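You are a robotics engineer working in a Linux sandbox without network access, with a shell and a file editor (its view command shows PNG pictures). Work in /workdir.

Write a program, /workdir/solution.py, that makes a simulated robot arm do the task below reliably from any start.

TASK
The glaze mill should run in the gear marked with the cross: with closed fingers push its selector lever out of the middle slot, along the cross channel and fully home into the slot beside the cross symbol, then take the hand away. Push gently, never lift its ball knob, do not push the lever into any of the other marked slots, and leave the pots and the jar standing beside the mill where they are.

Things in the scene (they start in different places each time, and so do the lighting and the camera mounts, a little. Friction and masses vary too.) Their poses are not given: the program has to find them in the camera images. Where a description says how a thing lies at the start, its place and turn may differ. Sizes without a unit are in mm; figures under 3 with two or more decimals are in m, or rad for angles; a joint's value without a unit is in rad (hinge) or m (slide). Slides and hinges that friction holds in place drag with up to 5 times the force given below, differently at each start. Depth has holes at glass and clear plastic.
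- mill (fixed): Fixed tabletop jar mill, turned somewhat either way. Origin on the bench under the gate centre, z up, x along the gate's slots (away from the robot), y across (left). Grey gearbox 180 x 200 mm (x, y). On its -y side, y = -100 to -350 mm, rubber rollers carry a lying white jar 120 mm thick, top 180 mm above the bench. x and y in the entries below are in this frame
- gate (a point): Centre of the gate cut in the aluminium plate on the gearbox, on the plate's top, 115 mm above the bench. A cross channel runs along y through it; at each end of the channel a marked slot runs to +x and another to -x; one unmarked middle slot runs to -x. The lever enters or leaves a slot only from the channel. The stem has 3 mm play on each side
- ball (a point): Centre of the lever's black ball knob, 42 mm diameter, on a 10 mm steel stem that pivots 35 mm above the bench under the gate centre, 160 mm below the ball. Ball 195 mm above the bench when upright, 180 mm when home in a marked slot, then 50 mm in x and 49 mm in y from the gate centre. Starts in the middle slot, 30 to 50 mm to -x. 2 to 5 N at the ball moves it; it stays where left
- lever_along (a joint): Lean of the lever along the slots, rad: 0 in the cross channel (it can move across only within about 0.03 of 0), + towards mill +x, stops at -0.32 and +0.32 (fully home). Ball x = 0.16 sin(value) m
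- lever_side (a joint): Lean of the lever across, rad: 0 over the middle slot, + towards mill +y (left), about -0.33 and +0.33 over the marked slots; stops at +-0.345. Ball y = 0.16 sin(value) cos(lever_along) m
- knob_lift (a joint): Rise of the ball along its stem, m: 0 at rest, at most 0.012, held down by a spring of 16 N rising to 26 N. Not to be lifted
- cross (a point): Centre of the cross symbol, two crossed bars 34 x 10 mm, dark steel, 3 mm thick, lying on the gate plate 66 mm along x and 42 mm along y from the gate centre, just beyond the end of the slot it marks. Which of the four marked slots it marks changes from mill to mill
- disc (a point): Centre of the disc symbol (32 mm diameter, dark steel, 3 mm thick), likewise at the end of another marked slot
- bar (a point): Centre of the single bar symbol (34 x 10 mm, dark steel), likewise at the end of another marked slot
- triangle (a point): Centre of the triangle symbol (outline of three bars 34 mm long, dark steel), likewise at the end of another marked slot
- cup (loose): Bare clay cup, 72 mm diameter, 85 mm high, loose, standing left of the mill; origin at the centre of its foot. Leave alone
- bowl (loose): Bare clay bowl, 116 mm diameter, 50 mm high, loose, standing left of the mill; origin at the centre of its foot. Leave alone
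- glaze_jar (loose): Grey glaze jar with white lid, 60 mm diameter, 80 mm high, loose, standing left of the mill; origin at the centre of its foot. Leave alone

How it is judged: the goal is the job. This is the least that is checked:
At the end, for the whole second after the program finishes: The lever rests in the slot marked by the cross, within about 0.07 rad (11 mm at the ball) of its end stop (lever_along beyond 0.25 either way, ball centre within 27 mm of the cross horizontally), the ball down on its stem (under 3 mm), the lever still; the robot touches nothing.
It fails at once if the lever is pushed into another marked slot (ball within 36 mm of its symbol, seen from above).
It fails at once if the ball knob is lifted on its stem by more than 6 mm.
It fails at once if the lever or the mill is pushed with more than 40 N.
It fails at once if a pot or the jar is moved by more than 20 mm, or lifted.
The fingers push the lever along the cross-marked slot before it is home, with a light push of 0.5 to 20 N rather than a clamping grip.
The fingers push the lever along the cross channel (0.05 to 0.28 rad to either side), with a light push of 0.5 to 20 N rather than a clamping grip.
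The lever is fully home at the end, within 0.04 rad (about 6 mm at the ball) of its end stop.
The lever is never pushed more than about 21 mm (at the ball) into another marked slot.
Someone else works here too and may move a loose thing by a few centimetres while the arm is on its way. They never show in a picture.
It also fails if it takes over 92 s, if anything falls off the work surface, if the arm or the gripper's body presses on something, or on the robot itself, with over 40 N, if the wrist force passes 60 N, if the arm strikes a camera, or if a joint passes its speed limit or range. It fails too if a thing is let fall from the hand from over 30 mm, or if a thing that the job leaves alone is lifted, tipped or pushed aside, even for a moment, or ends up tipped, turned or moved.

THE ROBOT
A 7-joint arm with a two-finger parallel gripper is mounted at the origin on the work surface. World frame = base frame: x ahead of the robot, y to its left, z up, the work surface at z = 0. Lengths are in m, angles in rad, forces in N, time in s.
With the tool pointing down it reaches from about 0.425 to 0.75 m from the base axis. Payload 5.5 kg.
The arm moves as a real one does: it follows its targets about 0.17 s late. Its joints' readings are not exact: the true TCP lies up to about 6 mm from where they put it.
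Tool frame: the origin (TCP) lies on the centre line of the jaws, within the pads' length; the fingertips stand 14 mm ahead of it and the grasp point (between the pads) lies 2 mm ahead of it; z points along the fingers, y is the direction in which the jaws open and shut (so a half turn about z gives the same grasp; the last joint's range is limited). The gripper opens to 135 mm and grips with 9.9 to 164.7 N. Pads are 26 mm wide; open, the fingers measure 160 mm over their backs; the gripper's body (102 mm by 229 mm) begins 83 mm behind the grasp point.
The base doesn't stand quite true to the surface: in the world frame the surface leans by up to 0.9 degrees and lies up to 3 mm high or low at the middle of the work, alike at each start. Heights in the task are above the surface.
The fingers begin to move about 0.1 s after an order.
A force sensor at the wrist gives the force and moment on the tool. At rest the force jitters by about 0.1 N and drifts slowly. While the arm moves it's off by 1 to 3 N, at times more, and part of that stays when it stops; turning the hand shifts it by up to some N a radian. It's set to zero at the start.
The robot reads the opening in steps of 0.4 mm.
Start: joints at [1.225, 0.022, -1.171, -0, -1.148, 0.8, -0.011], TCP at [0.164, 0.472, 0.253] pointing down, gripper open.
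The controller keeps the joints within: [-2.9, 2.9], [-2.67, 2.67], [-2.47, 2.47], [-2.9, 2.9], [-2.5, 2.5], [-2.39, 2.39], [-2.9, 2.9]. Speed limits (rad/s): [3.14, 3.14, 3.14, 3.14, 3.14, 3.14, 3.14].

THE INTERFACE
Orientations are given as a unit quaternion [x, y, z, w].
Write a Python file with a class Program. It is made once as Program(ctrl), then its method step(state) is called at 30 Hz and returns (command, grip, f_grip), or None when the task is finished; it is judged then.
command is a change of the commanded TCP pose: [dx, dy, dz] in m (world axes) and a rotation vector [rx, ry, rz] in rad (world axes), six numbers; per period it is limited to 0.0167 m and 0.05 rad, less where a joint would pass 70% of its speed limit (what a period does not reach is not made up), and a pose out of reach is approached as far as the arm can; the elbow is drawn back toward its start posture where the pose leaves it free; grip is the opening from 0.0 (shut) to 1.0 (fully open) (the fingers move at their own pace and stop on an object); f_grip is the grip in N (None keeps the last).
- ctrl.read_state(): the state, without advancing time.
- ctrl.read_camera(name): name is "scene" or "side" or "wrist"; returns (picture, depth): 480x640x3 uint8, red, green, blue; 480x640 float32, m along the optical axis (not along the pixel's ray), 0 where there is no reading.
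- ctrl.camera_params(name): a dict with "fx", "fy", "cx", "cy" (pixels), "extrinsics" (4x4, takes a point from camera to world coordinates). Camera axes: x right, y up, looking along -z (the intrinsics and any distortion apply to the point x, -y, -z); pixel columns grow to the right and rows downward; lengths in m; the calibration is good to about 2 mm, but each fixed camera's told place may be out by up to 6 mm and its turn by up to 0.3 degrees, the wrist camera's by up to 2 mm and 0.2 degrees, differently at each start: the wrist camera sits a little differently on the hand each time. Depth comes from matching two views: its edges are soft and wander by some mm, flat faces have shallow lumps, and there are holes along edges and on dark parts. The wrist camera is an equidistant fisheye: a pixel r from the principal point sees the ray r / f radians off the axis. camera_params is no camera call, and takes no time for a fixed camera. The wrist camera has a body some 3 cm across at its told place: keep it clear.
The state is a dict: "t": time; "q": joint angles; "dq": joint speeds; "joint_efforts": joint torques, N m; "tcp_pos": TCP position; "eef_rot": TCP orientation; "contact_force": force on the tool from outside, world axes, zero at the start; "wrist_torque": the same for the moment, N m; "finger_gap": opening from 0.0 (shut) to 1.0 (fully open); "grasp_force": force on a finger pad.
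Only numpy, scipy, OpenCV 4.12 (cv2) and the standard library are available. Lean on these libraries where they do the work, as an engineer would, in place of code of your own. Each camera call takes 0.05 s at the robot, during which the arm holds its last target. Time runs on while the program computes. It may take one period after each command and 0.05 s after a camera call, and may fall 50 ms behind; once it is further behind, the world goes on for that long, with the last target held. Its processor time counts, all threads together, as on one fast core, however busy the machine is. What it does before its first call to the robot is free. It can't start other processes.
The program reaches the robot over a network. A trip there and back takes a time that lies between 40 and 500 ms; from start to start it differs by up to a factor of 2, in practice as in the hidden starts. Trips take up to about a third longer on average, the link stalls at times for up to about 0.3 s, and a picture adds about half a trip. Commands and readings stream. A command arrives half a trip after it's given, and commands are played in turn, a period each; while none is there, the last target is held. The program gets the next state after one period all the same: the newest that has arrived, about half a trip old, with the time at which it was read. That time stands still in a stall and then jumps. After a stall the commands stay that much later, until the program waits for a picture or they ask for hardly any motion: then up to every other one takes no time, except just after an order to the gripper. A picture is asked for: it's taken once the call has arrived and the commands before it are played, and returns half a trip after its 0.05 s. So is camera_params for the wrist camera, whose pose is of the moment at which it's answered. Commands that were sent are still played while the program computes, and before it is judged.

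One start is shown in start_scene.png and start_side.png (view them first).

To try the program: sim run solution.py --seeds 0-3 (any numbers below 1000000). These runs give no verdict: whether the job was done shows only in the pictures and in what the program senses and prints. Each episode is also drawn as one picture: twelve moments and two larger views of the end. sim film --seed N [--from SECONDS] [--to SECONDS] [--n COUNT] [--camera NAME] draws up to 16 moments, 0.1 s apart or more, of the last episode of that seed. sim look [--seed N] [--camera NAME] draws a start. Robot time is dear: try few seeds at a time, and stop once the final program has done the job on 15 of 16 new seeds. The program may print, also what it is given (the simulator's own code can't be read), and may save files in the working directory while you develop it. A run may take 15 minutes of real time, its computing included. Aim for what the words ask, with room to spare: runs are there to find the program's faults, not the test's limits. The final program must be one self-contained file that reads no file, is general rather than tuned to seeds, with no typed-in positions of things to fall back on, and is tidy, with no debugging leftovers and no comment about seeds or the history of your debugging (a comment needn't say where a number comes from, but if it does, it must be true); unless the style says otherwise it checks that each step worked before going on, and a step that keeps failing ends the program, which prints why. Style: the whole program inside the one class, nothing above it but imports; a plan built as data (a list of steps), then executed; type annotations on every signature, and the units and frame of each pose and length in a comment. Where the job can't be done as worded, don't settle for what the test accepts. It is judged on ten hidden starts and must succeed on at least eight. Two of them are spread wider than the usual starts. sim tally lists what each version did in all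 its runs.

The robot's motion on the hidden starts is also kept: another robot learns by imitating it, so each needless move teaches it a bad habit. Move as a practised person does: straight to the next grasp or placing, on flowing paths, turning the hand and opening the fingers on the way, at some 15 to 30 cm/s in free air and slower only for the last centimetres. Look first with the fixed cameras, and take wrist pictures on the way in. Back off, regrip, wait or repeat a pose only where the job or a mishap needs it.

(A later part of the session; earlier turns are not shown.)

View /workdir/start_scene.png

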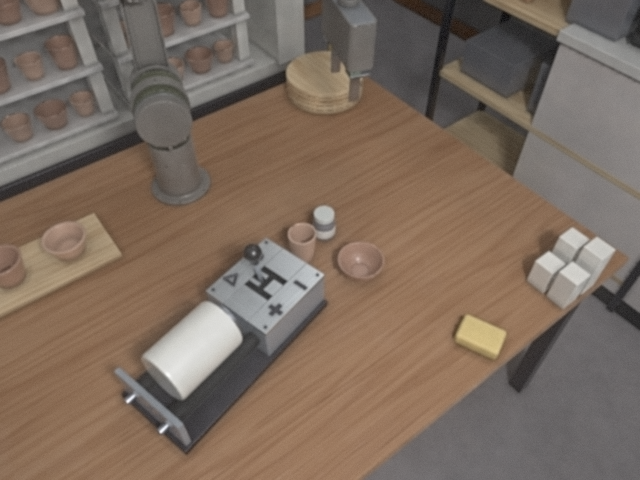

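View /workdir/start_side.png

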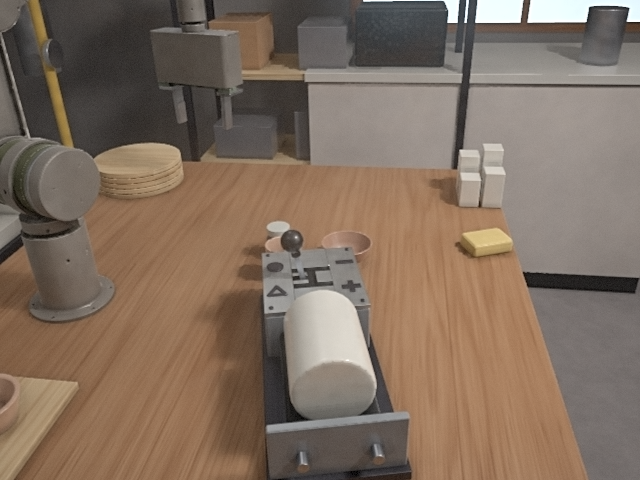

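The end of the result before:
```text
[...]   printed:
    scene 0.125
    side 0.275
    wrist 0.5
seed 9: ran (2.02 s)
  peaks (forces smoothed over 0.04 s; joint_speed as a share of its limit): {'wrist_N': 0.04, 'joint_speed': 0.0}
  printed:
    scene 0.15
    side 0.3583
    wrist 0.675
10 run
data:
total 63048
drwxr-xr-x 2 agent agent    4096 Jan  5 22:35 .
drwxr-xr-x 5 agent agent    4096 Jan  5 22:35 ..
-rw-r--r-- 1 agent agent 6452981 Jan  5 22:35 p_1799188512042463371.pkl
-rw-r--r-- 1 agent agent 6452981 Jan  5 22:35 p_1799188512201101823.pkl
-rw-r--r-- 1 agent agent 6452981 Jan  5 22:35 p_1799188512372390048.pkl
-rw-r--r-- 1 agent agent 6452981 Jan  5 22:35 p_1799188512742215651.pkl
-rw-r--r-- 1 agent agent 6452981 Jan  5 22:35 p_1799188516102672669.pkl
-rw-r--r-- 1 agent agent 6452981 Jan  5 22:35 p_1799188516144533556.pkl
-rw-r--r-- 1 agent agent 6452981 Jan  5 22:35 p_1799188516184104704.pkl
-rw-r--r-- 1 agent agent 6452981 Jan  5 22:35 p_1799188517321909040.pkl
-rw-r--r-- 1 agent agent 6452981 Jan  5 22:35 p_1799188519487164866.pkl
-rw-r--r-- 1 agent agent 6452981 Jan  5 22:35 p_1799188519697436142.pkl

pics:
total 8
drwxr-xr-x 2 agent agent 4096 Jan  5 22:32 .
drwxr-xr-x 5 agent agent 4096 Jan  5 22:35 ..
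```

```bash
cd /workdir; cat > dev/v.py <<'E'
import pickle,glob,numpy as np,cv2
np.set_printoptions(precision=4,suppress=True)
D=[pickle.load(open(f,'rb')) for f in sorted(glob.glob('data/p_*'))]
print(D[0]['st'])
for n in ('scene','side','wrist'):
    for d in D[:2]: print(n,d[n][2])
from scipy.spatial.transform import Rotation as R
for d in D[:3]:
    T=np.eye(4);T[:3,:3]=R.from_quat(d['st']['eef_rot']).as_matrix();T[:3,3]=d['st']['tcp_pos']
    print(np.linalg.inv(T)@d['wrist'][2]['extrinsics'])
print(T)
im=[d['scene'][0] for d in D[:9]]
cv2.imwrite('pics/a.png',np.vstack([np.hstack(im[i:i+3]) for i in (0,3,6)])[...,::-1])
d=D[0]
cm=lambda z:cv2.applyColorMap((np.clip(z/1.6,0,1)*255).astype('uint8'),cv2.COLORMAP_TURBO)
cv2.imwrite('pics/b.png',np.vstack([np.hstack([d[n][0][...,::-1] for n in ('scene','side','wrist')]),np.hstack([cm(d[n][1]) for n in ('scene','side','wrist')])]))
E
python3 dev/v.py
```

View /workdir/pics/a.png

View /workdir/pics/b.png

```text
{'t': 0.0, 'q': array([ 1.2246,  0.023 , -1.1715,  0.0001, -1.1481,  0.8001, -0.0113]), 'dq': array([-0.0017, -0.0008, -0.0012,  0.0001,  0.0012,  0.0031,  0.0004]), 'joint_efforts': array([  0.0321, -40.82  ,  39.6402,  -2.226 ,   3.9416,   0.0653,
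         0.0037]), 'tcp_pos': array([0.1642, 0.472 , 0.252 ]), 'eef_rot': array([-0.5794,  0.8151, -0.0003, -0.0005]), 'contact_force': array([0., 0., 0.]), 'wrist_torque': array([-0.0014, -0.0009, -0.0021]), 'grasp_force': 0.0, 'finger_gap': 1.0012133767386802}
scene {'fx': 547.6955647408761, 'fy': 547.6955647408761, 'cx': 318.66026436303866, 'cy': 243.19700336544042, 'extrinsics': array([[ 0.5866, -0.6373,  0.4998,  1.1626],
       [ 0.8099,  0.4556, -0.3695, -0.3772],
       [ 0.0078,  0.6215,  0.7834,  1.1362],
       [ 0.    ,  0.    ,  0.    ,  1.    ]])}
scene {'fx': 547.6955647408761, 'fy': 547.6955647408761, 'cx': 318.66026436303866, 'cy': 243.19700336544042, 'extrinsics': array([[ 0.6055, -0.6145,  0.5057,  1.1654],
       [ 0.7957,  0.4577, -0.3967, -0.3984],
       [ 0.0123,  0.6426,  0.7661,  1.0977],
       [ 0.    ,  0.    ,  0.    ,  1.    ]])}
side {'fx': 567.6144350339998, 'fy': 567.6144350339998, 'cx': 316.0101708478505, 'cy': 230.23683399503207, 'extrinsics': array([[ 0.9908, -0.071 ,  0.1153,  0.6641],
       [ 0.1349,  0.4439, -0.8859, -0.923 ],
       [ 0.0117,  0.8933,  0.4494,  0.6417],
       [ 0.    ,  0.    ,  0.    ,  1.    ]])}
side {'fx': 567.6144350339998, 'fy': 567.6144350339998, 'cx': 316.0101708478505, 'cy': 230.23683399503207, 'extrinsics': array([[ 0.9926, -0.0353,  0.1158,  0.6636],
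       [ 0.119 ,  0.4615, -0.8791, -0.9088],
       [-0.0224,  0.8864,  0.4623,  0.6562],
       [ 0.    ,  0.    ,  0.    ,  1.    ]])}
wrist {'fx': 371.64829954431775, 'fy': 371.64829954431775, 'cx': 317.4368835336497, 'cy': 237.37726757667164, 'extrinsics': array([[-0.9447, -0.3137, -0.0955,  0.141 ],
       [ 0.3279, -0.904 , -0.2745,  0.3832],
       [-0.0002, -0.2906,  0.9568,  0.4323],
       [ 0.    ,  0.    ,  0.    ,  1.    ]])}
wrist {'fx': 371.64829954431775, 'fy': 371.64829954431775, 'cx': 317.4368835336497, 'cy': 237.37726757667164, 'extrinsics': array([[-0.9447, -0.3137, -0.0955,  0.141 ],
       [ 0.3279, -0.904 , -0.2745,  0.3832],
       [-0.0002, -0.2906,  0.9568,  0.4323],
       [ 0.    ,  0.    ,  0.    ,  1.    ]])}
[[ 0.0008  0.9565  0.2917  0.0916]
 [ 1.     -0.0008  0.0001 -0.0073]
 [ 0.0003  0.2917 -0.9565 -0.1802]
 [ 0.      0.      0.      1.    ]]
[[ 0.0007  0.9565  0.2919  0.0916]
 [ 1.     -0.0007  0.0001 -0.0073]
 [ 0.0003  0.2919 -0.9565 -0.1802]
 [ 0.      0.      0.      1.    ]]
[[ 0.0007  0.9564  0.2919  0.0916]
 [ 1.     -0.0007  0.0001 -0.0073]
 [ 0.0003  0.2919 -0.9564 -0.1802]
 [ 0.      0.      0.      1.    ]]
[[-0.3285 -0.9445 -0.0005  0.1641]
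 [-0.9445  0.3285 -0.0013  0.4719]
 [ 0.0014  0.0001 -1.      0.252 ]
 [ 0.      0.      0.      1.    ]]
```

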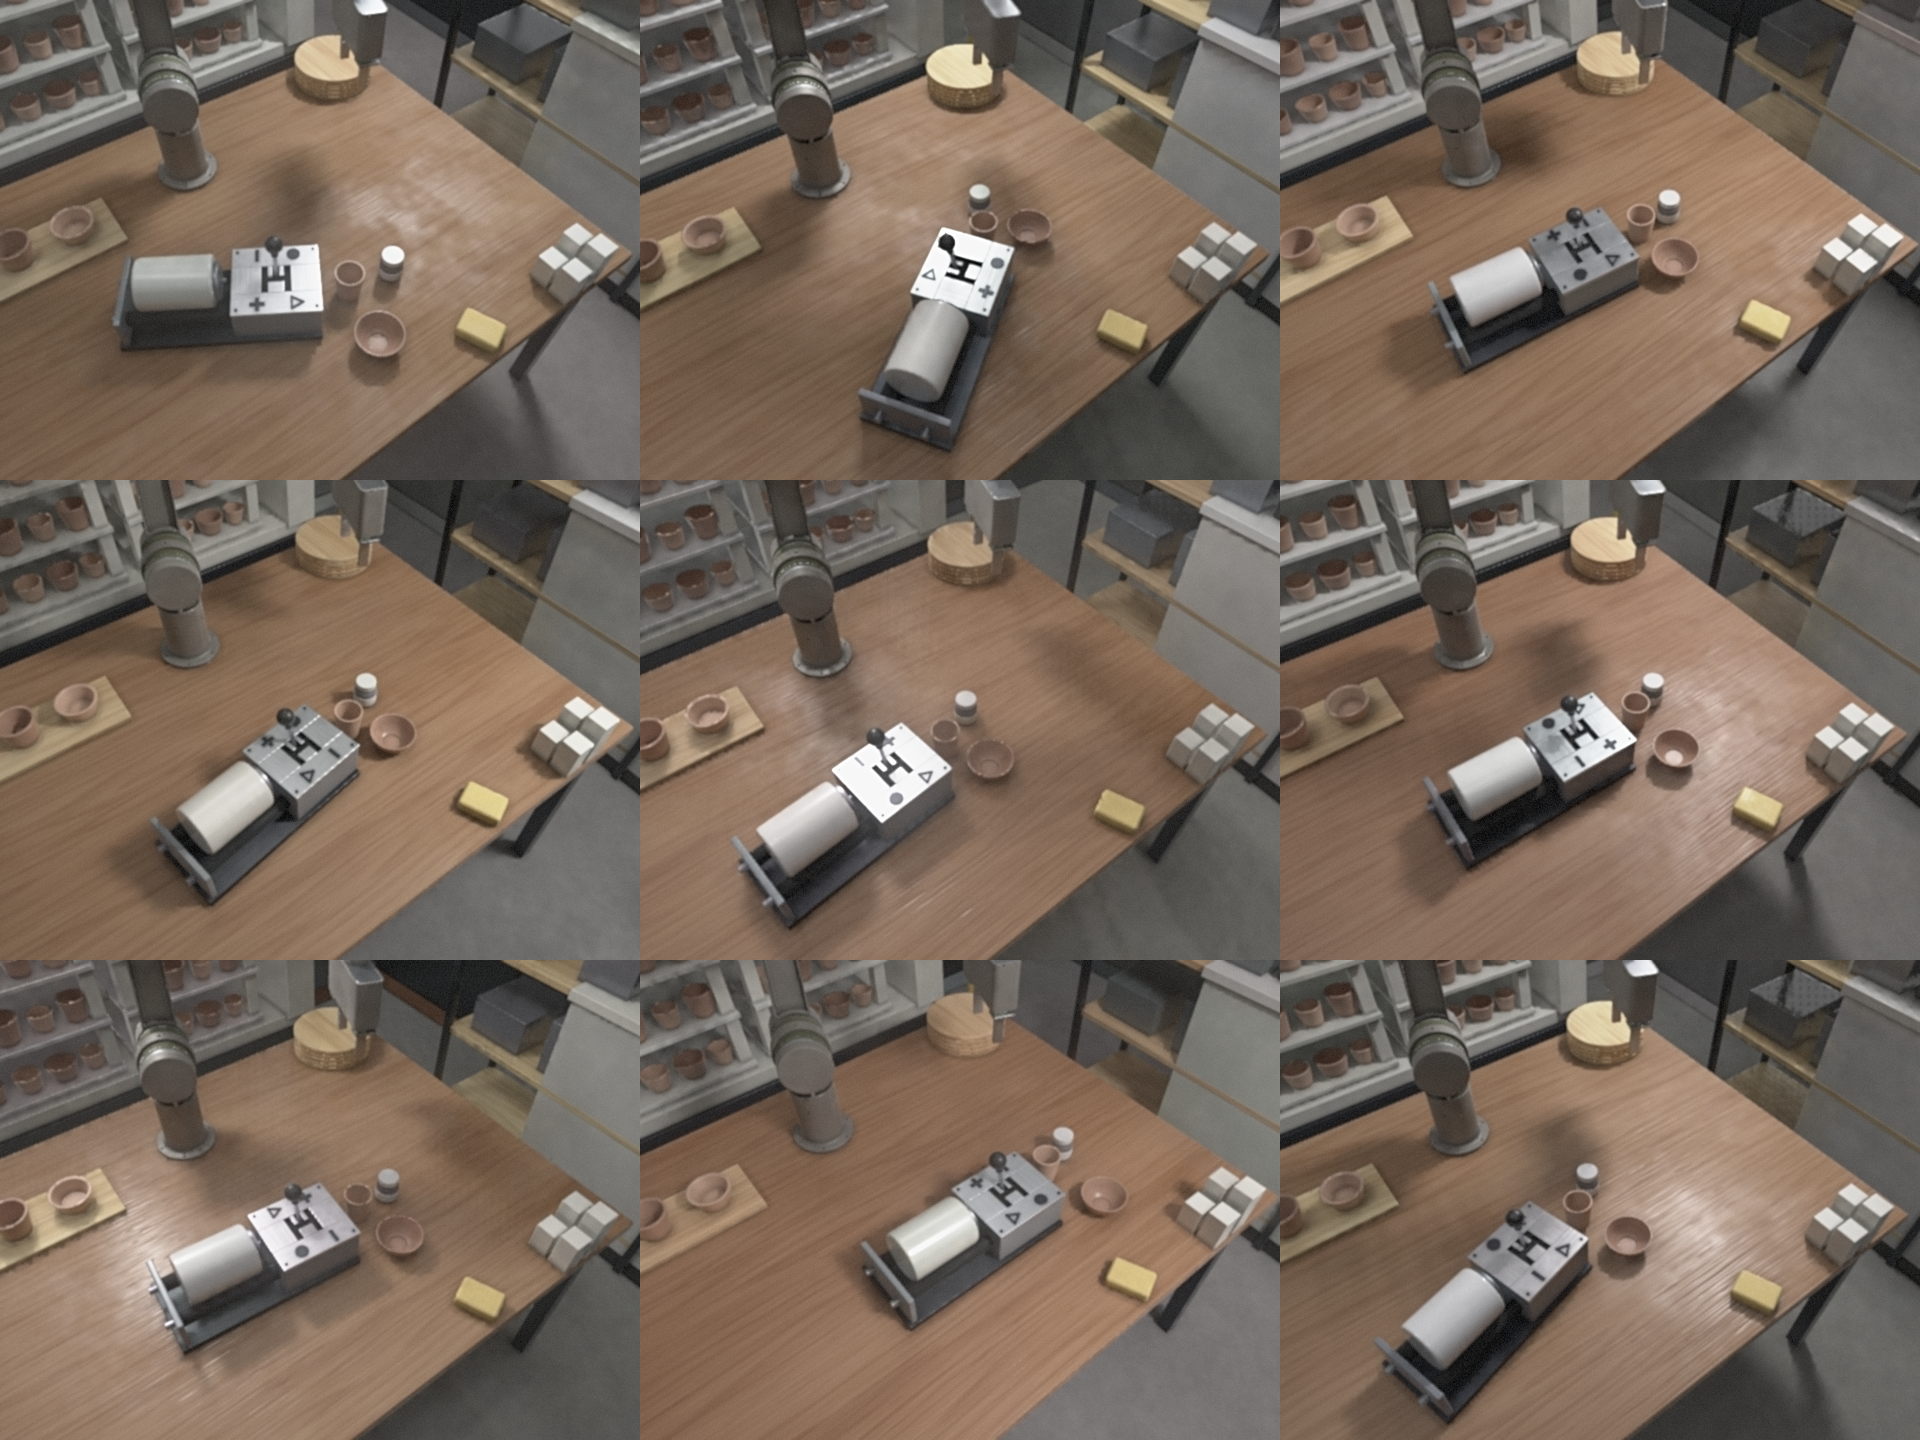

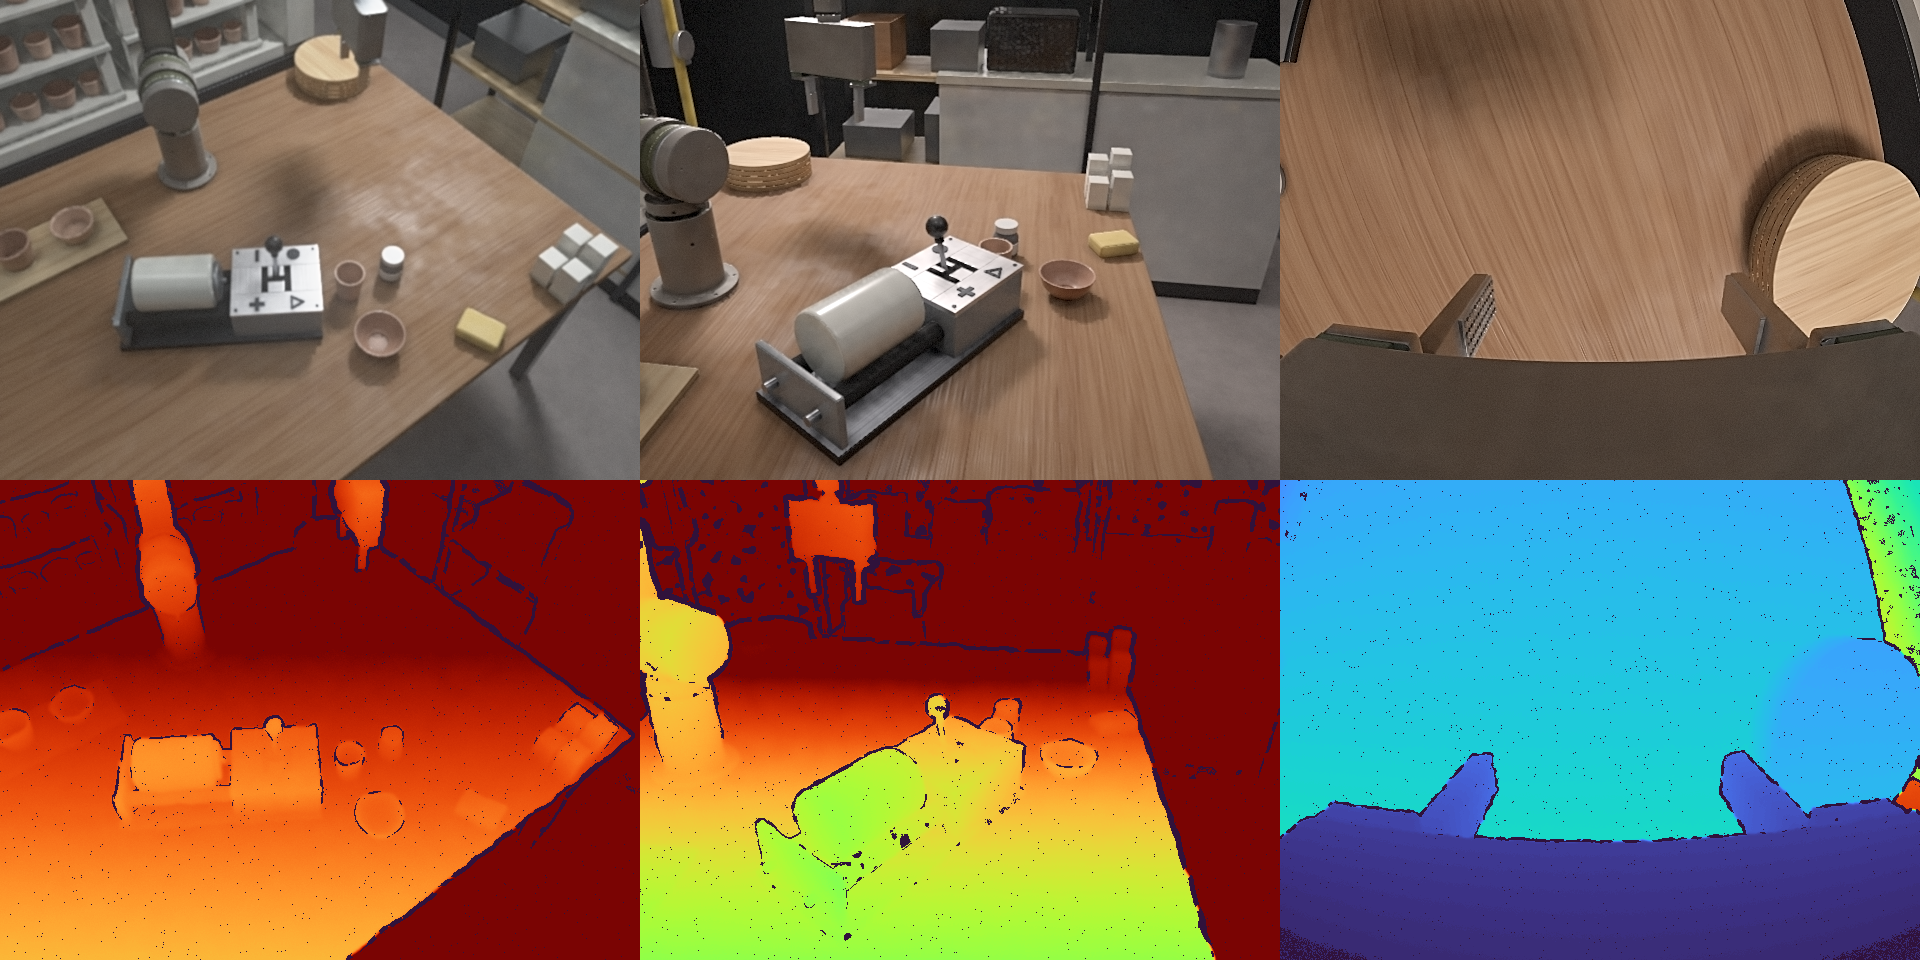

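```bash
cd /workdir; cat > dev/v2.py <<'E'
import pickle,glob,numpy as np,cv2
np.set_printoptions(precision=4,suppress=True)
D=[pickle.load(open(f,'rb')) for f in sorted(glob.glob('data/p_*'))]
def cloud(v):
    im,z,p=v; r,c=np.nonzero(z>0); d=z[r,c]
    P=np.c_[(c-p['cx'])/p['fx']*d,-(r-p['cy'])/p['fy']*d,-d];T=p['extrinsics']
    return P@T[:3,:3].T+T[:3,3]
def proj(p,W):
    T=p['extrinsics'];P=(W-T[:3,3])@T[:3,:3]
    return p['cx']+p['fx']*P[...,0]/-P[...,2],p['cy']-p['fy']*P[...,1]/-P[...,2]
out=[]
for d in D:
    row=[]
    for n in ('scene','side'):
        P=cloud(d[n]);P=P[(P[:,0]>.25)&(P[:,0]<.9)&(abs(P[:,1])<.5)]
        B=P[abs(P[:,2])<.02]
        for k in range(3):
            A=np.c_[B[:,:2],np.ones(len(B))];c=np.linalg.lstsq(A,B[:,2],rcond=None)[0];e=B[:,2]-A@c;B=B[abs(e)<2.5*e.std()]
        h=P[:,2]-P[:,:2]@c[:2]-c[2]
        if n=='scene':
            Q=P[abs(h-.115)<.007];g=np.zeros((300,300),'uint8');ij=((Q[:,:2]-[0,-.6])/.004).astype(int);g[ij[:,0],ij[:,1]]=1
            g=cv2.morphologyEx(g,cv2.MORPH_CLOSE,np.ones((3,3)));g=cv2.morphologyEx(g,cv2.MORPH_OPEN,np.ones((7,7)))
            k,l,s,_=cv2.connectedComponentsWithStats(g);b=1+s[1:,4].argmax();Q=Q[l[ij[:,0],ij[:,1]]==b]
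            (x,y),wh,a=cv2.minAreaRect(Q[:,:2].astype('float32'));a=np.radians((a+45)%90-45)
            print(np.array([x,y,*wh,np.degrees(a),np.median(Q[:,2])]))
        print('  ',n,c,e.std(),c@[x,y,1])
        u,v=np.meshgrid(np.arange(120,-120,-.75)/1e3,np.arange(120,-120,-.75)/1e3,indexing='ij')
        W=np.stack([x+u*np.cos(a)-v*np.sin(a),y+u*np.sin(a)+v*np.cos(a),u*0],-1);W[...,2]=W[...,:2]@c[:2]+c[2]+.115
        mx,my=proj(d[n][2],W);row.append(cv2.remap(d[n][0],mx.astype('f4'),my.astype('f4'),cv2.INTER_CUBIC))
    out.append(np.hstack(row))
cv2.imwrite('pics/a.png',np.vstack([np.hstack(out[i:i+3]) for i in (0,3,6)])[...,::-1])
E
python3 dev/v2.py
```

View /workdir/pics/a.png

```text
[  0.5394  -0.0388   0.1944   0.1805 -31.5166   0.1181]
   scene [-0.0027  0.009   0.0055] 0.0027092766125177683 0.003726955628890419
   side [-0.0034  0.0083 -0.0003] 0.002018293139593145 -0.0025015457456998846
[ 0.5865  0.0713  0.1769  0.2115 33.789   0.1132]
   scene [ 0.0042  0.0078 -0.0043] 0.0026611851379505437 -0.0012838540510027576
   side [ 0.0006  0.004  -0.0085] 0.0018087943485913375 -0.007892860922546
[ 0.5171  0.0511  0.203   0.1821 -4.5408  0.1112]
   scene [ 0.0018  0.0104 -0.0053] 0.002729462979542677 -0.0038849781407145467
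   side [ 0.0067  0.0069 -0.0111] 0.001775131523658982 -0.007234132534124526
[0.5644 0.0043 0.1816 0.2064 9.4865 0.1098]
   scene [ 0.0029  0.0028 -0.0061] 0.002780922140039906 -0.004462475656806649
   side [ 0.0023  0.0001 -0.011 ] 0.0018872685847481576 -0.009739288997474331
[ 0.5303 -0.0885  0.1857  0.2126  8.2165  0.1102]
   scene [ 0.0041  0.0051 -0.0069] 0.0028228904184696884 -0.005156747519348672
   side [ 0.0056  0.0044 -0.0039] 0.0018499703956222332 -0.0013605261350788248
[ 0.523   0.0369  0.2081  0.1835 -0.6846  0.1135]
   scene [-0.0005  0.0033 -0.0011] 0.0026937101491265898 -0.001255304882256101
   side [ 0.0032  0.007  -0.0002] 0.0018143153051425967 0.0017022376121378867
[ 0.5247  0.0553  0.2075  0.1821 -1.0644  0.1142]
   scene [-0.0005  0.0069 -0.0004] 0.0027485917154168693 -0.00022725411716262387
   side [-0.0007  0.0082 -0.0048] 0.0018512315463349441 -0.004771360449521381
[ 0.5685  0.197   0.2059  0.1824 -0.0426  0.1152]
   scene [-0.0011  0.0061 -0.0001] 0.002592335555935512 0.00045714230723176104
   side [ 0.0014  0.0048 -0.0038] 0.0017650748598617158 -0.00204964386112186
[ 0.5313 -0.0801  0.1833  0.2135 15.2376  0.113 ]
   scene [ 0.0042  0.0094 -0.0025] 0.002750816280609166 -0.0010660187419969823
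   side [-0.0005  0.0085 -0.0051] 0.001851188316264577 -0.0060255414758475
[0.5555 0.2003 0.1782 0.2077 9.8192 0.1063]
   scene [ 0.006   0.0007 -0.012 ] 0.002702480232804222 -0.008580716784501464
   side [-0.0001  0.0025 -0.0058] 0.001853461293862818 -0.005394826307791121
```

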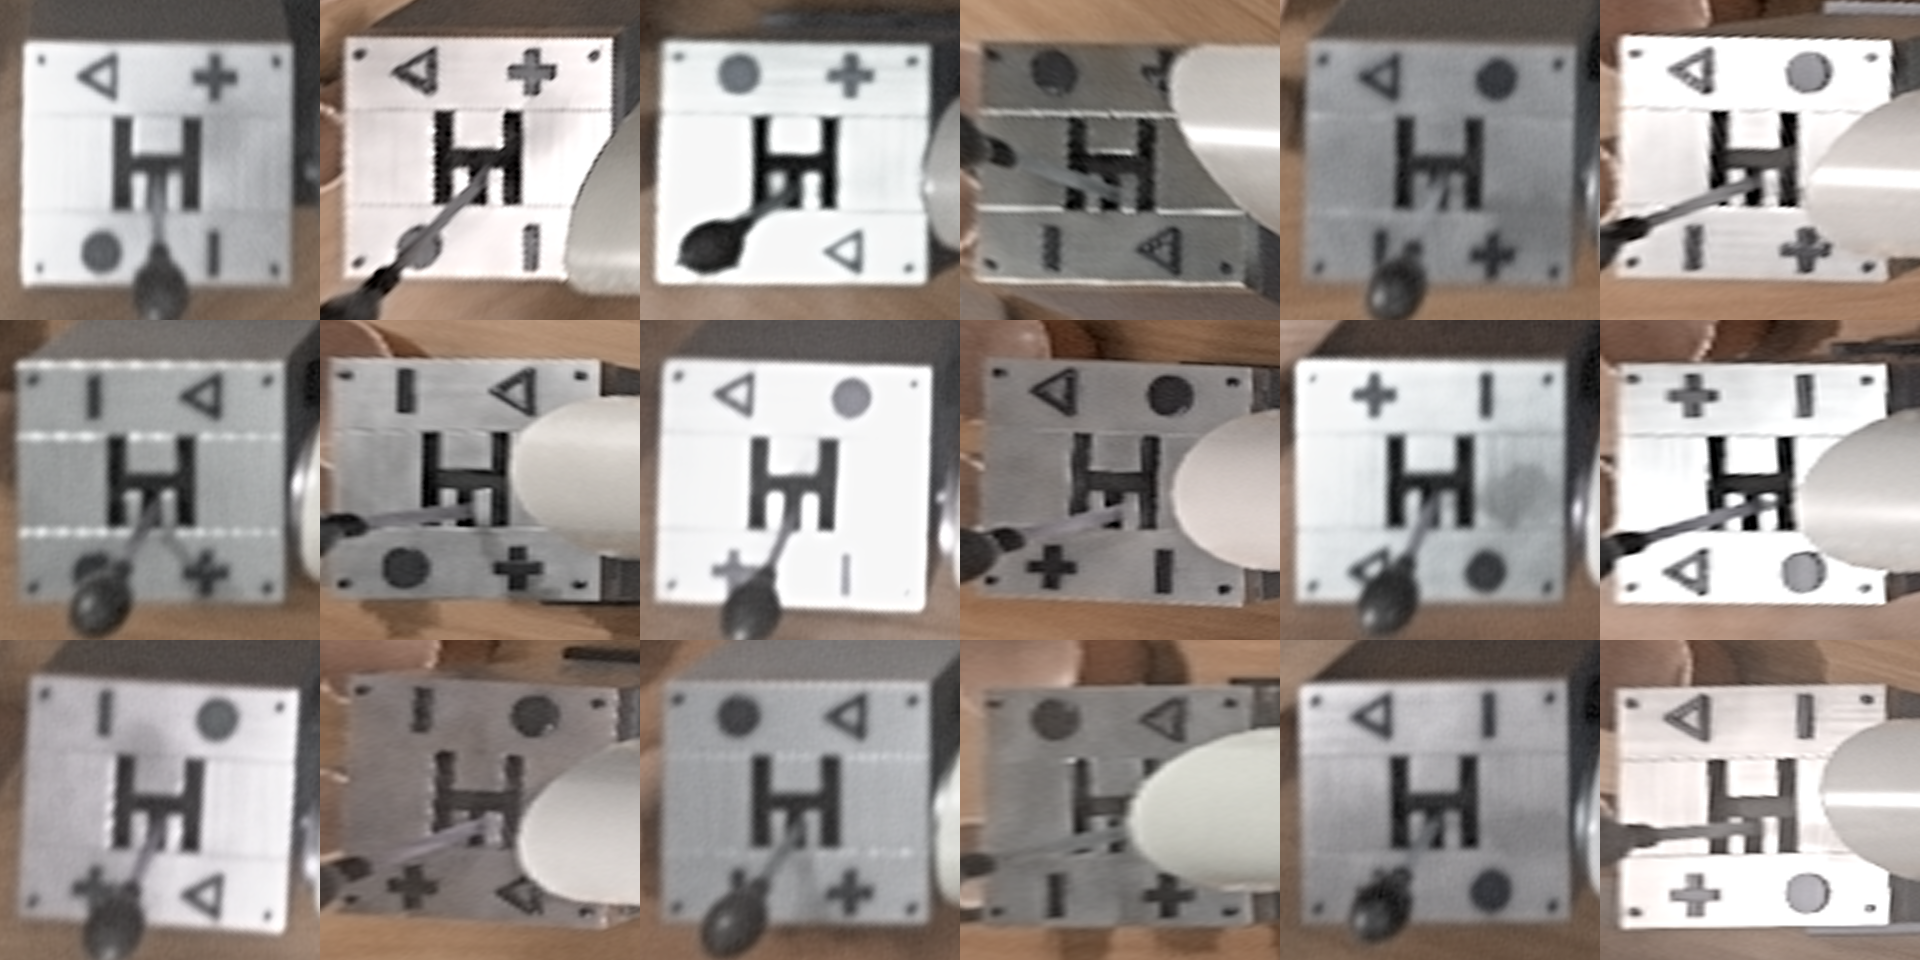

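```bash
cd /workdir; cat > dev/probe2.py <<'E'
import numpy as np, pickle, time, cv2
from scipy.spatial.transform import Rotation as R
def cloud(v):
    im,z,p=v; r,c=np.nonzero(z>0); d=z[r,c]
    P=np.c_[(c-p['cx'])/p['fx']*d,-(r-p['cy'])/p['fy']*d,-d];T=p['extrinsics']
    return P@T[:3,:3].T+T[:3,3]
class Program:
    def __init__(s, ctrl): s.c=ctrl; s.g=s.run(); s.log=[]; s.pics=[]; s.tag=''
    def step(s, st):
        s.st=st
        r=next(s.g,None)
        s.log.append((s.tag,st,s.p.copy()))
        if r is None: pickle.dump((s.log,s.pics,s.M,s.o),open('data/e_%d.pkl'%time.time_ns(),'wb'))
        return r
    def pic(s,n):
        a=s.c.read_camera(n); st=s.c.read_state(); v=(*a, s.c.camera_params(n)); s.pics.append((n,v,st)); return v
    def go(s,p,T,rv=np.zeros(3),lin=False,fmax=None):
        n=int(T*30); p0=s.p.copy(); l=0; f0=s.st['contact_force'].copy()
        for i in range(1,n+1):
            u=i/n; u=u if lin else u**3*(10-15*u+6*u*u)
            if fmax and np.linalg.norm(s.st['contact_force']-f0)>fmax: return
            d=(p-p0)*(u-l); s.p=s.p+d
            yield np.r_[d,rv*(u-l)],0.,20.
            l=u
    def run(s):
        s.p=s.st['tcp_pos'].copy()
        P=cloud(s.pic('scene'));P=P[(P[:,0]>.25)&(P[:,0]<.9)&(abs(P[:,1])<.5)]
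        Q=P[abs(P[:,2]-.113)<.009];g=np.zeros((300,300),'uint8');ij=((Q[:,:2]-[0,-.6])/.004).astype(int);g[ij[:,0],ij[:,1]]=1
        g=cv2.morphologyEx(g,cv2.MORPH_CLOSE,np.ones((3,3)));g=cv2.morphologyEx(g,cv2.MORPH_OPEN,np.ones((7,7)))
        k,l,st,_=cv2.connectedComponentsWithStats(g);b=1+st[1:,4].argmax();Q=Q[l[ij[:,0],ij[:,1]]==b]
        (x,y),wh,a=cv2.minAreaRect(Q[:,:2].astype('float32'));a=np.radians((a+45)%90-45)
        M=s.M=R.from_euler('z',a).as_matrix(); o=s.o=np.array([x,y,np.median(Q[:,2])-.115])
        L=(P-o)@M; B=L[(abs(L[:,0]+.04)<.04)&(abs(L[:,1])<.03)&(L[:,2]>.175)]; b=B.mean(0); print(o,a,b)
        G=M@np.array([[0,-1,0],[-1,0,0],[0,0,-1.]]).T
        rv=(R.from_matrix(G)*R.from_quat(s.st['eef_rot']).inv()).as_rotvec()
        s.tag='in'
        yield from s.go(o+M@[-.105,0,.188],3,rv)
        yield from s.go(s.p,.6)
        for n in ('wrist','side','scene'): s.pic(n)
        s.tag='reach'; p1=s.p.copy(); p=s.p.copy(); p[:2]*=.34/np.linalg.norm(p[:2])
        yield from s.go(p,1.5,fmax=10)
        yield from s.go(s.p,.6)
        print(s.st['tcp_pos'],s.p,s.st['q'])
        s.p=s.st['tcp_pos'].copy()
        yield from s.go(p1,1.2)
        yield from s.go(s.p,.5)
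        s.tag='push'
        yield from s.go(o+M@[-.045,0,.194],2,fmax=25)
        f=np.linalg.norm(s.st['contact_force'])
        yield from s.go(o+M@[-.02,0,.195],5,lin=True,fmax=8)
        yield from s.go(s.p,.6)
        for n in ('wrist','side','scene'): s.pic(n)
        s.tag='back'
        yield from s.go(s.p-M@[.01,0,0],1,lin=True)
        yield from s.go(s.p,.5)
        s.pic('wrist')
E
sim run dev/probe2.py --seeds 2; ls pics
cat > dev/v3.py <<'E'
import pickle,glob,numpy as np,cv2
np.set_printoptions(precision=2,suppress=True,linewidth=200)
log,pics,M,o=pickle.load(open(sorted(glob.glob('data/e_*'))[-1],'rb'))
for tag,st,p in log[::5]: print(tag,'%.2f'%st['t'],(p-o)@M*1e3,(st['tcp_pos']-o)@M*1e3,st['contact_force']@M,'%.2f'%st['finger_gap'],'%.1f'%st['grasp_force'])
im=[v[0] for n,v,st in pics[1:7]]
cv2.imwrite('pics/a.png',np.vstack([np.hstack(im[:3]),np.hstack(im[3:])])[...,::-1])
E
python3 dev/v3.py
```

View /workdir/pics/a.png

```text
seed 2: ran (20.5 s)
  peaks (forces smoothed over 0.04 s; joint_speed as a share of its limit): {'wrist_N': 17.29, 'joint_speed': 0.29}
  printed:
    [ 0.51457453  0.05135275 -0.00378189] -0.09133430800675801 [-0.02776788 -0.00044152  0.19807104]
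    [0.33658346 0.05046995 0.18474633] [0.33630691 0.04997662 0.18421811] [ 0.12957777 -0.44057485 -1.67744136  0.00168902 -1.34452209  0.55958758
     -1.34990367]
seed 2 drawn, picture: /workdir/pics/film_11_2.png
1 run
a.png
b.png
film_11_2.png
in 0.00 [-387.36  386.84  255.75] [-387.36  386.85  255.75] [0. 0. 0.] 1.00 0.0
in 0.41 [-386.6   385.81  255.56] [-387.32  386.83  255.76] [-0.04  0.02  0.01] 1.00 0.0
in 0.57 [-383.1   381.02  254.72] [-387.31  386.86  255.74] [-0.03  0.06  0.1 ] 0.92 0.0
in 0.75 [-375.42  370.5   252.88] [-386.94  386.6   255.74] [-0.05 -0.59 -0.25] 0.67 0.0
in 0.91 [-362.87  353.3   249.87] [-383.52  381.23  255.05] [ 0.38 -0.08 -0.24] 0.43 0.0
in 1.08 [-345.37  329.33  245.67] [-374.84  370.    253.2 ] [-0.06 -0.42  0.06] 0.17 0.0
in 1.25 [-323.37  299.19  240.39] [-361.89  352.72  250.3 ] [-0.21  0.06 -0.37] 0.01 0.0
in 1.42 [-297.73  264.05  234.24] [-344.3   328.94  246.25] [ 0.61 -0.55 -2.05] 0.00 0.0
in 1.58 [-269.59  225.49  227.49] [-322.3   299.15  241.13] [-0.48  1.11 -0.06] 0.00 0.0
in 1.75 [-240.3   185.37  220.46] [-296.67  264.42  235.11] [-0.06 -0.89 -0.45] 0.00 0.0
in 1.92 [-211.3   145.64  213.5 ] [-268.72  226.23  228.4 ] [-0.94 -0.42  1.16] 0.00 0.0
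in 2.08 [-184.    108.24  206.96] [-239.6   186.51  221.45] [ 0.39  0.05 -0.1 ] 0.00 0.0
in 2.22 [-159.69   74.93  201.12] [-216.62  154.86  215.85] [ 0.02  0.52 -0.63] 0.00 0.0
in 2.42 [-139.41   47.14  196.26] [-185.08  109.26  208.  ] [-0.76  0.36 -0.12] 0.00 0.0
in 2.58 [-123.86   25.85  192.53] [-163.82   76.87  204.96] [ 0.1  -0.23  1.43] 0.00 0.0
in 2.75 [-113.3    11.38  189.99] [-143.22   47.46  199.37] [ 0.22  0.58 -0.72] 0.00 0.0
in 2.91 [-107.42    3.31  188.58] [-130.62   26.36  193.21] [-0.37 -0.13 -0.72] 0.00 0.0
in 3.07 [-105.23    0.32  188.06] [-120.61   11.95  189.96] [-0.44 -0.51 -0.18] 0.00 0.0
in 3.25 [-105.    0.  188.] [-110.23    3.42  188.95] [ 0.26 -0.62  0.05] 0.00 0.0
in 3.41 [-105.    0.  188.] [-106.36    0.5   188.53] [0.42 0.08 0.13] 0.00 0.0
in 3.58 [-105.    0.  188.] [-104.96   -0.16  188.49] [ 0.18 -0.41  0.27] 0.00 0.0
in 3.74 [-105.    0.  188.] [-104.52   -0.18  188.54] [ 0.24 -0.37  0.2 ] 0.00 0.0
reach 4.73 [-105.19   -0.05  188.  ] [-104.3     0.68  188.58] [ 0.02 -0.09  0.68] 0.00 0.0
reach 4.97 [-108.06   -0.75  188.  ] [-104.33    0.65  188.57] [ 0.12 -0.16  0.56] 0.00 0.0
reach 5.13 [-115.77   -2.62  188.  ] [-104.34    0.67  188.55] [-0.01 -0.18  0.48] 0.00 0.0
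reach 5.27 [-127.98   -5.6   188.  ] [-104.31    0.67  188.57] [ 0.11 -0.26  0.44] 0.00 0.0
reach 5.47 [-142.71   -9.18  188.  ] [-111.52   -0.98  189.32] [ 0.32 -0.48 -0.01] 0.00 0.0
reach 5.63 [-157.14  -12.7   188.  ] [-124.29   -4.27  188.92] [0.17 0.   0.06] 0.00 0.0
reach 5.79 [-168.58  -15.48  188.  ] [-137.04   -7.41  188.83] [ 0.22  0.41 -0.35] 0.00 0.0
reach 5.94 [-175.27  -17.11  188.  ] [-150.    -10.55  188.8 ] [-0.08 -0.36 -0.09] 0.00 0.0
reach 6.12 [-177.34  -17.62  188.  ] [-163.86  -13.85  188.73] [-0.05 -0.33  0.21] 0.00 0.0
reach 6.30 [-177.4   -17.63  188.  ] [-172.65  -15.96  188.66] [ 0.63 -0.66 -0.25] 0.00 0.0
reach 6.47 [-177.4   -17.63  188.  ] [-176.26  -16.89  188.59] [-0.37  0.02 -0.01] 0.00 0.0
reach 6.63 [-177.4   -17.63  188.  ] [-177.05  -17.1   188.54] [-0.34 -0.2  -0.18] 0.00 0.0
reach 6.80 [-177.4   -17.63  188.  ] [-177.18  -17.11  188.51] [ 0.14 -0.19 -0.28] 0.00 0.0
reach 6.96 [-175.62  -16.74  188.52] [-177.21  -17.11  188.52] [ 0.13  0.01 -0.09] 0.00 0.0
reach 7.13 [-167.43  -14.8   188.46] [-177.26  -17.11  188.49] [-0.09 -0.28 -0.07] 0.00 0.0
reach 7.30 [-152.15  -11.18  188.35] [-177.24  -17.13  188.31] [ 0.46 -0.26  1.12] 0.00 0.0
reach 7.47 [-133.63   -6.79  188.21] [-167.52  -14.92  187.34] [-0.25 -0.34  0.02] 0.00 0.0
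reach 7.60 [-117.31   -2.92  188.09] [-155.5   -12.25  187.91] [ 0.03 -0.44  0.53] 0.00 0.0
reach 7.80 [-107.56   -0.61  188.02] [-134.43   -7.49  188.04] [-0.29 -0.18  0.25] 0.00 0.0
reach 7.97 [-105.01   -0.    188.  ] [-118.71   -3.96  187.96] [ 0.52 -0.48  0.15] 0.00 0.0
reach 8.12 [-105.    0.  188.] [-109.59   -1.96  187.89] [0.59 0.17 0.55] 0.00 0.0
reach 8.28 [-105.    0.  188.] [-105.76   -1.07  187.93] [-0.02 -0.14 -0.03] 0.00 0.0
reach 8.45 [-105.    0.  188.] [-105.13   -0.78  188.02] [ 0.45 -0.13 -0.27] 0.00 0.0
push 8.62 [-104.84    0.    188.02] [-105.06   -0.26  188.07] [ 0.13 -0.47 -0.08] 0.00 0.0
push 8.80 [-103.4     0.    188.16] [-105.1    -0.04  188.07] [ 0.12 -0.46 -0.21] 0.00 0.0
push 8.97 [-99.8    0.   188.52] [-104.92    0.04  188.03] [ 0.17 -0.36 -0.37] 0.00 0.0
push 9.12 [-93.85   0.   189.11] [-103.21    0.41  188.22] [ 0.26 -0.37 -0.04] 0.00 0.0
push 9.29 [-85.95   0.   189.9 ] [-100.15    1.08  188.55] [ 0.1  -0.36 -0.14] 0.00 0.0
push 9.47 [-76.87   0.   190.81] [-94.05   1.5  189.17] [ 0.11  0.02 -0.1 ] 0.00 0.0
push 9.60 [-67.59   0.   191.74] [-87.79   0.94 189.79] [ 0.22 -0.6  -0.34] 0.00 0.0
push 9.79 [-59.11   0.   192.59] [-77.59   0.3  190.77] [ 0.33 -0.42 -0.08] 0.00 0.0
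push 9.94 [-52.31   0.   193.27] [-72.77   0.02 191.26] [-0.46 -0.6  -0.4 ] 0.00 0.0
push 10.13 [-47.76   0.   193.72] [-63.73   0.01 192.21] [-0.31 -0.54  0.54] 0.00 0.6
push 10.27 [-45.51   0.   193.95] [-59.94  -0.35 192.94] [-9.38  0.07 11.76] 0.00 5.0
push 10.47 [-45.   0. 194.] [-52.45  -0.25 193.86] [-8.04  0.06  8.91] 0.00 4.1
push 10.63 [-44.33   0.   194.03] [-48.83  -0.29 194.12] [-7.13  0.04  7.99] 0.00 3.9
push 10.80 [-43.5   -0.   194.06] [-47.18  -0.27 194.31] [-7.02 -0.02  8.68] 0.00 3.8
push 10.96 [-42.67  -0.   194.09] [-46.35  -0.26 194.44] [-7.05 -0.43  9.56] 0.00 3.9
push 11.13 [-41.83  -0.   194.13] [-45.41  -0.29 194.48] [-7.09 -0.09  9.56] 0.00 3.9
push 11.28 [-41.    -0.   194.16] [-44.63  -0.28 194.49] [-7.35  0.2   9.34] 0.00 3.8
push 11.47 [-40.17  -0.   194.19] [-43.72  -0.24 194.51] [-7.21 -0.33  9.39] 0.00 3.8
push 11.61 [-39.33  -0.   194.23] [-42.96  -0.26 194.58] [-6.95  0.07  7.98] 0.00 3.6
push 11.80 [-38.5   -0.   194.26] [-42.02  -0.26 194.58] [-6.91 -0.01  9.09] 0.00 3.7
push 11.96 [-37.67  -0.   194.29] [-41.16  -0.23 194.63] [-6.45 -0.09  8.48] 0.00 3.6
push 12.13 [-36.83  -0.   194.33] [-40.26  -0.23 194.71] [-6.34 -0.03  7.63] 0.00 3.5
push 12.29 [-36.    -0.   194.36] [-39.49  -0.2  194.67] [-6.58 -0.2   9.  ] 0.00 3.7
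push 12.47 [-35.17  -0.   194.39] [-38.56  -0.26 194.71] [-6.6  -0.49  8.96] 0.00 3.6
push 12.62 [-34.33  -0.   194.43] [-37.79  -0.21 194.79] [-6.53 -0.45  7.96] 0.00 3.4
push 12.79 [-33.5   -0.   194.46] [-36.95  -0.26 194.77] [-6.74 -0.24  8.96] 0.00 3.5
push 12.95 [-32.67  -0.   194.49] [-36.14  -0.23 194.8 ] [-6.41 -0.58  8.81] 0.00 3.5
push 13.13 [-31.83  -0.   194.53] [-35.22  -0.25 194.84] [-6.56 -0.28  8.65] 0.00 3.4
push 13.28 [-31.    -0.   194.56] [-34.44  -0.24 194.85] [-6.29 -0.1   7.6 ] 0.00 3.3
push 13.46 [-30.17  -0.   194.59] [-33.54  -0.22 194.87] [-6.55 -0.63  8.64] 0.00 3.4
push 13.63 [-29.33  -0.   194.63] [-32.64  -0.25 194.95] [-5.83 -0.26  7.62] 0.00 3.3
push 13.80 [-28.5   -0.   194.66] [-31.83  -0.24 194.96] [-5.98 -0.32  8.18] 0.00 3.3
push 13.96 [-27.67  -0.   194.69] [-30.97  -0.22 195.02] [-5.75  0.09  7.05] 0.00 3.1
push 14.13 [-26.83  -0.   194.73] [-30.09  -0.23 195.03] [-5.83 -0.08  8.08] 0.00 3.3
push 14.30 [-26.    -0.   194.76] [-29.23  -0.27 195.08] [-5.73  0.13  8.12] 0.00 3.2
push 14.46 [-25.17  -0.   194.79] [-28.46  -0.23 195.06] [-5.7   0.01  6.95] 0.00 3.1
push 14.63 [-24.33  -0.   194.83] [-27.55  -0.24 195.07] [-5.77 -0.03  8.16] 0.00 3.2
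push 14.79 [-23.5   -0.   194.86] [-26.75  -0.19 195.16] [-6.06 -0.37  7.76] 0.00 3.1
push 14.96 [-22.67  -0.   194.89] [-25.94  -0.21 195.17] [-6.   -0.29  7.71] 0.00 3.1
push 15.13 [-21.83  -0.   194.93] [-25.03  -0.21 195.2 ] [-6.18 -0.16  7.93] 0.00 3.1
push 15.30 [-21.    -0.   194.96] [-24.12  -0.23 195.25] [-5.84 -0.05  7.65] 0.00 3.0
push 15.47 [-20.17  -0.   194.99] [-23.79  -0.25 195.23] [-7.45  0.26  8.95] 0.00 4.0
push 15.63 [-20.  -0. 195.] [-23.64  -0.32 195.25] [-9.87  0.89 10.24] 0.00 5.1
push 15.78 [-20.  -0. 195.] [-23.54  -0.39 195.26] [-11.57   1.03  11.48] 0.00 6.0
push 15.95 [-20.  -0. 195.] [-23.54  -0.4  195.25] [-12.37   1.17  11.8 ] 0.00 6.4
back 16.13 [-20.33  -0.   195.  ] [-23.54  -0.44 195.24] [-12.57   1.18  11.92] 0.00 6.5
back 17.28 [-22.  -0. 195.] [-23.53  -0.35 195.24] [-12.93   1.05  11.99] 0.00 6.6
back 17.44 [-23.67  -0.   195.  ] [-23.5   -0.42 195.26] [-12.9    1.05  11.87] 0.00 6.6
back 17.61 [-25.33  -0.   195.  ] [-23.55  -0.39 195.25] [-12.9    1.2   11.97] 0.00 6.6
back 17.77 [-27.  -0. 195.] [-23.53  -0.4  195.25] [-12.66   1.24  11.83] 0.00 6.6
back 17.93 [-28.67  -0.   195.  ] [-24.02  -0.52 195.44] [-4.71  0.25  3.8 ] 0.00 2.4
back 18.11 [-30.  -0. 195.] [-25.31  -0.77 195.31] [-1.96  0.79  2.77] 0.00 1.2
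back 18.27 [-30.  -0. 195.] [-27.07  -1.1  195.12] [0.54 0.35 0.39] 0.00 0.0
back 18.45 [-30.  -0. 195.] [-29.15  -1.47 195.1 ] [ 0.09 -0.61  0.15] 0.00 0.0
back 18.62 [-30.  -0. 195.] [-29.78  -0.68 195.09] [-0.23  0.   -0.13] 0.00 0.0
```

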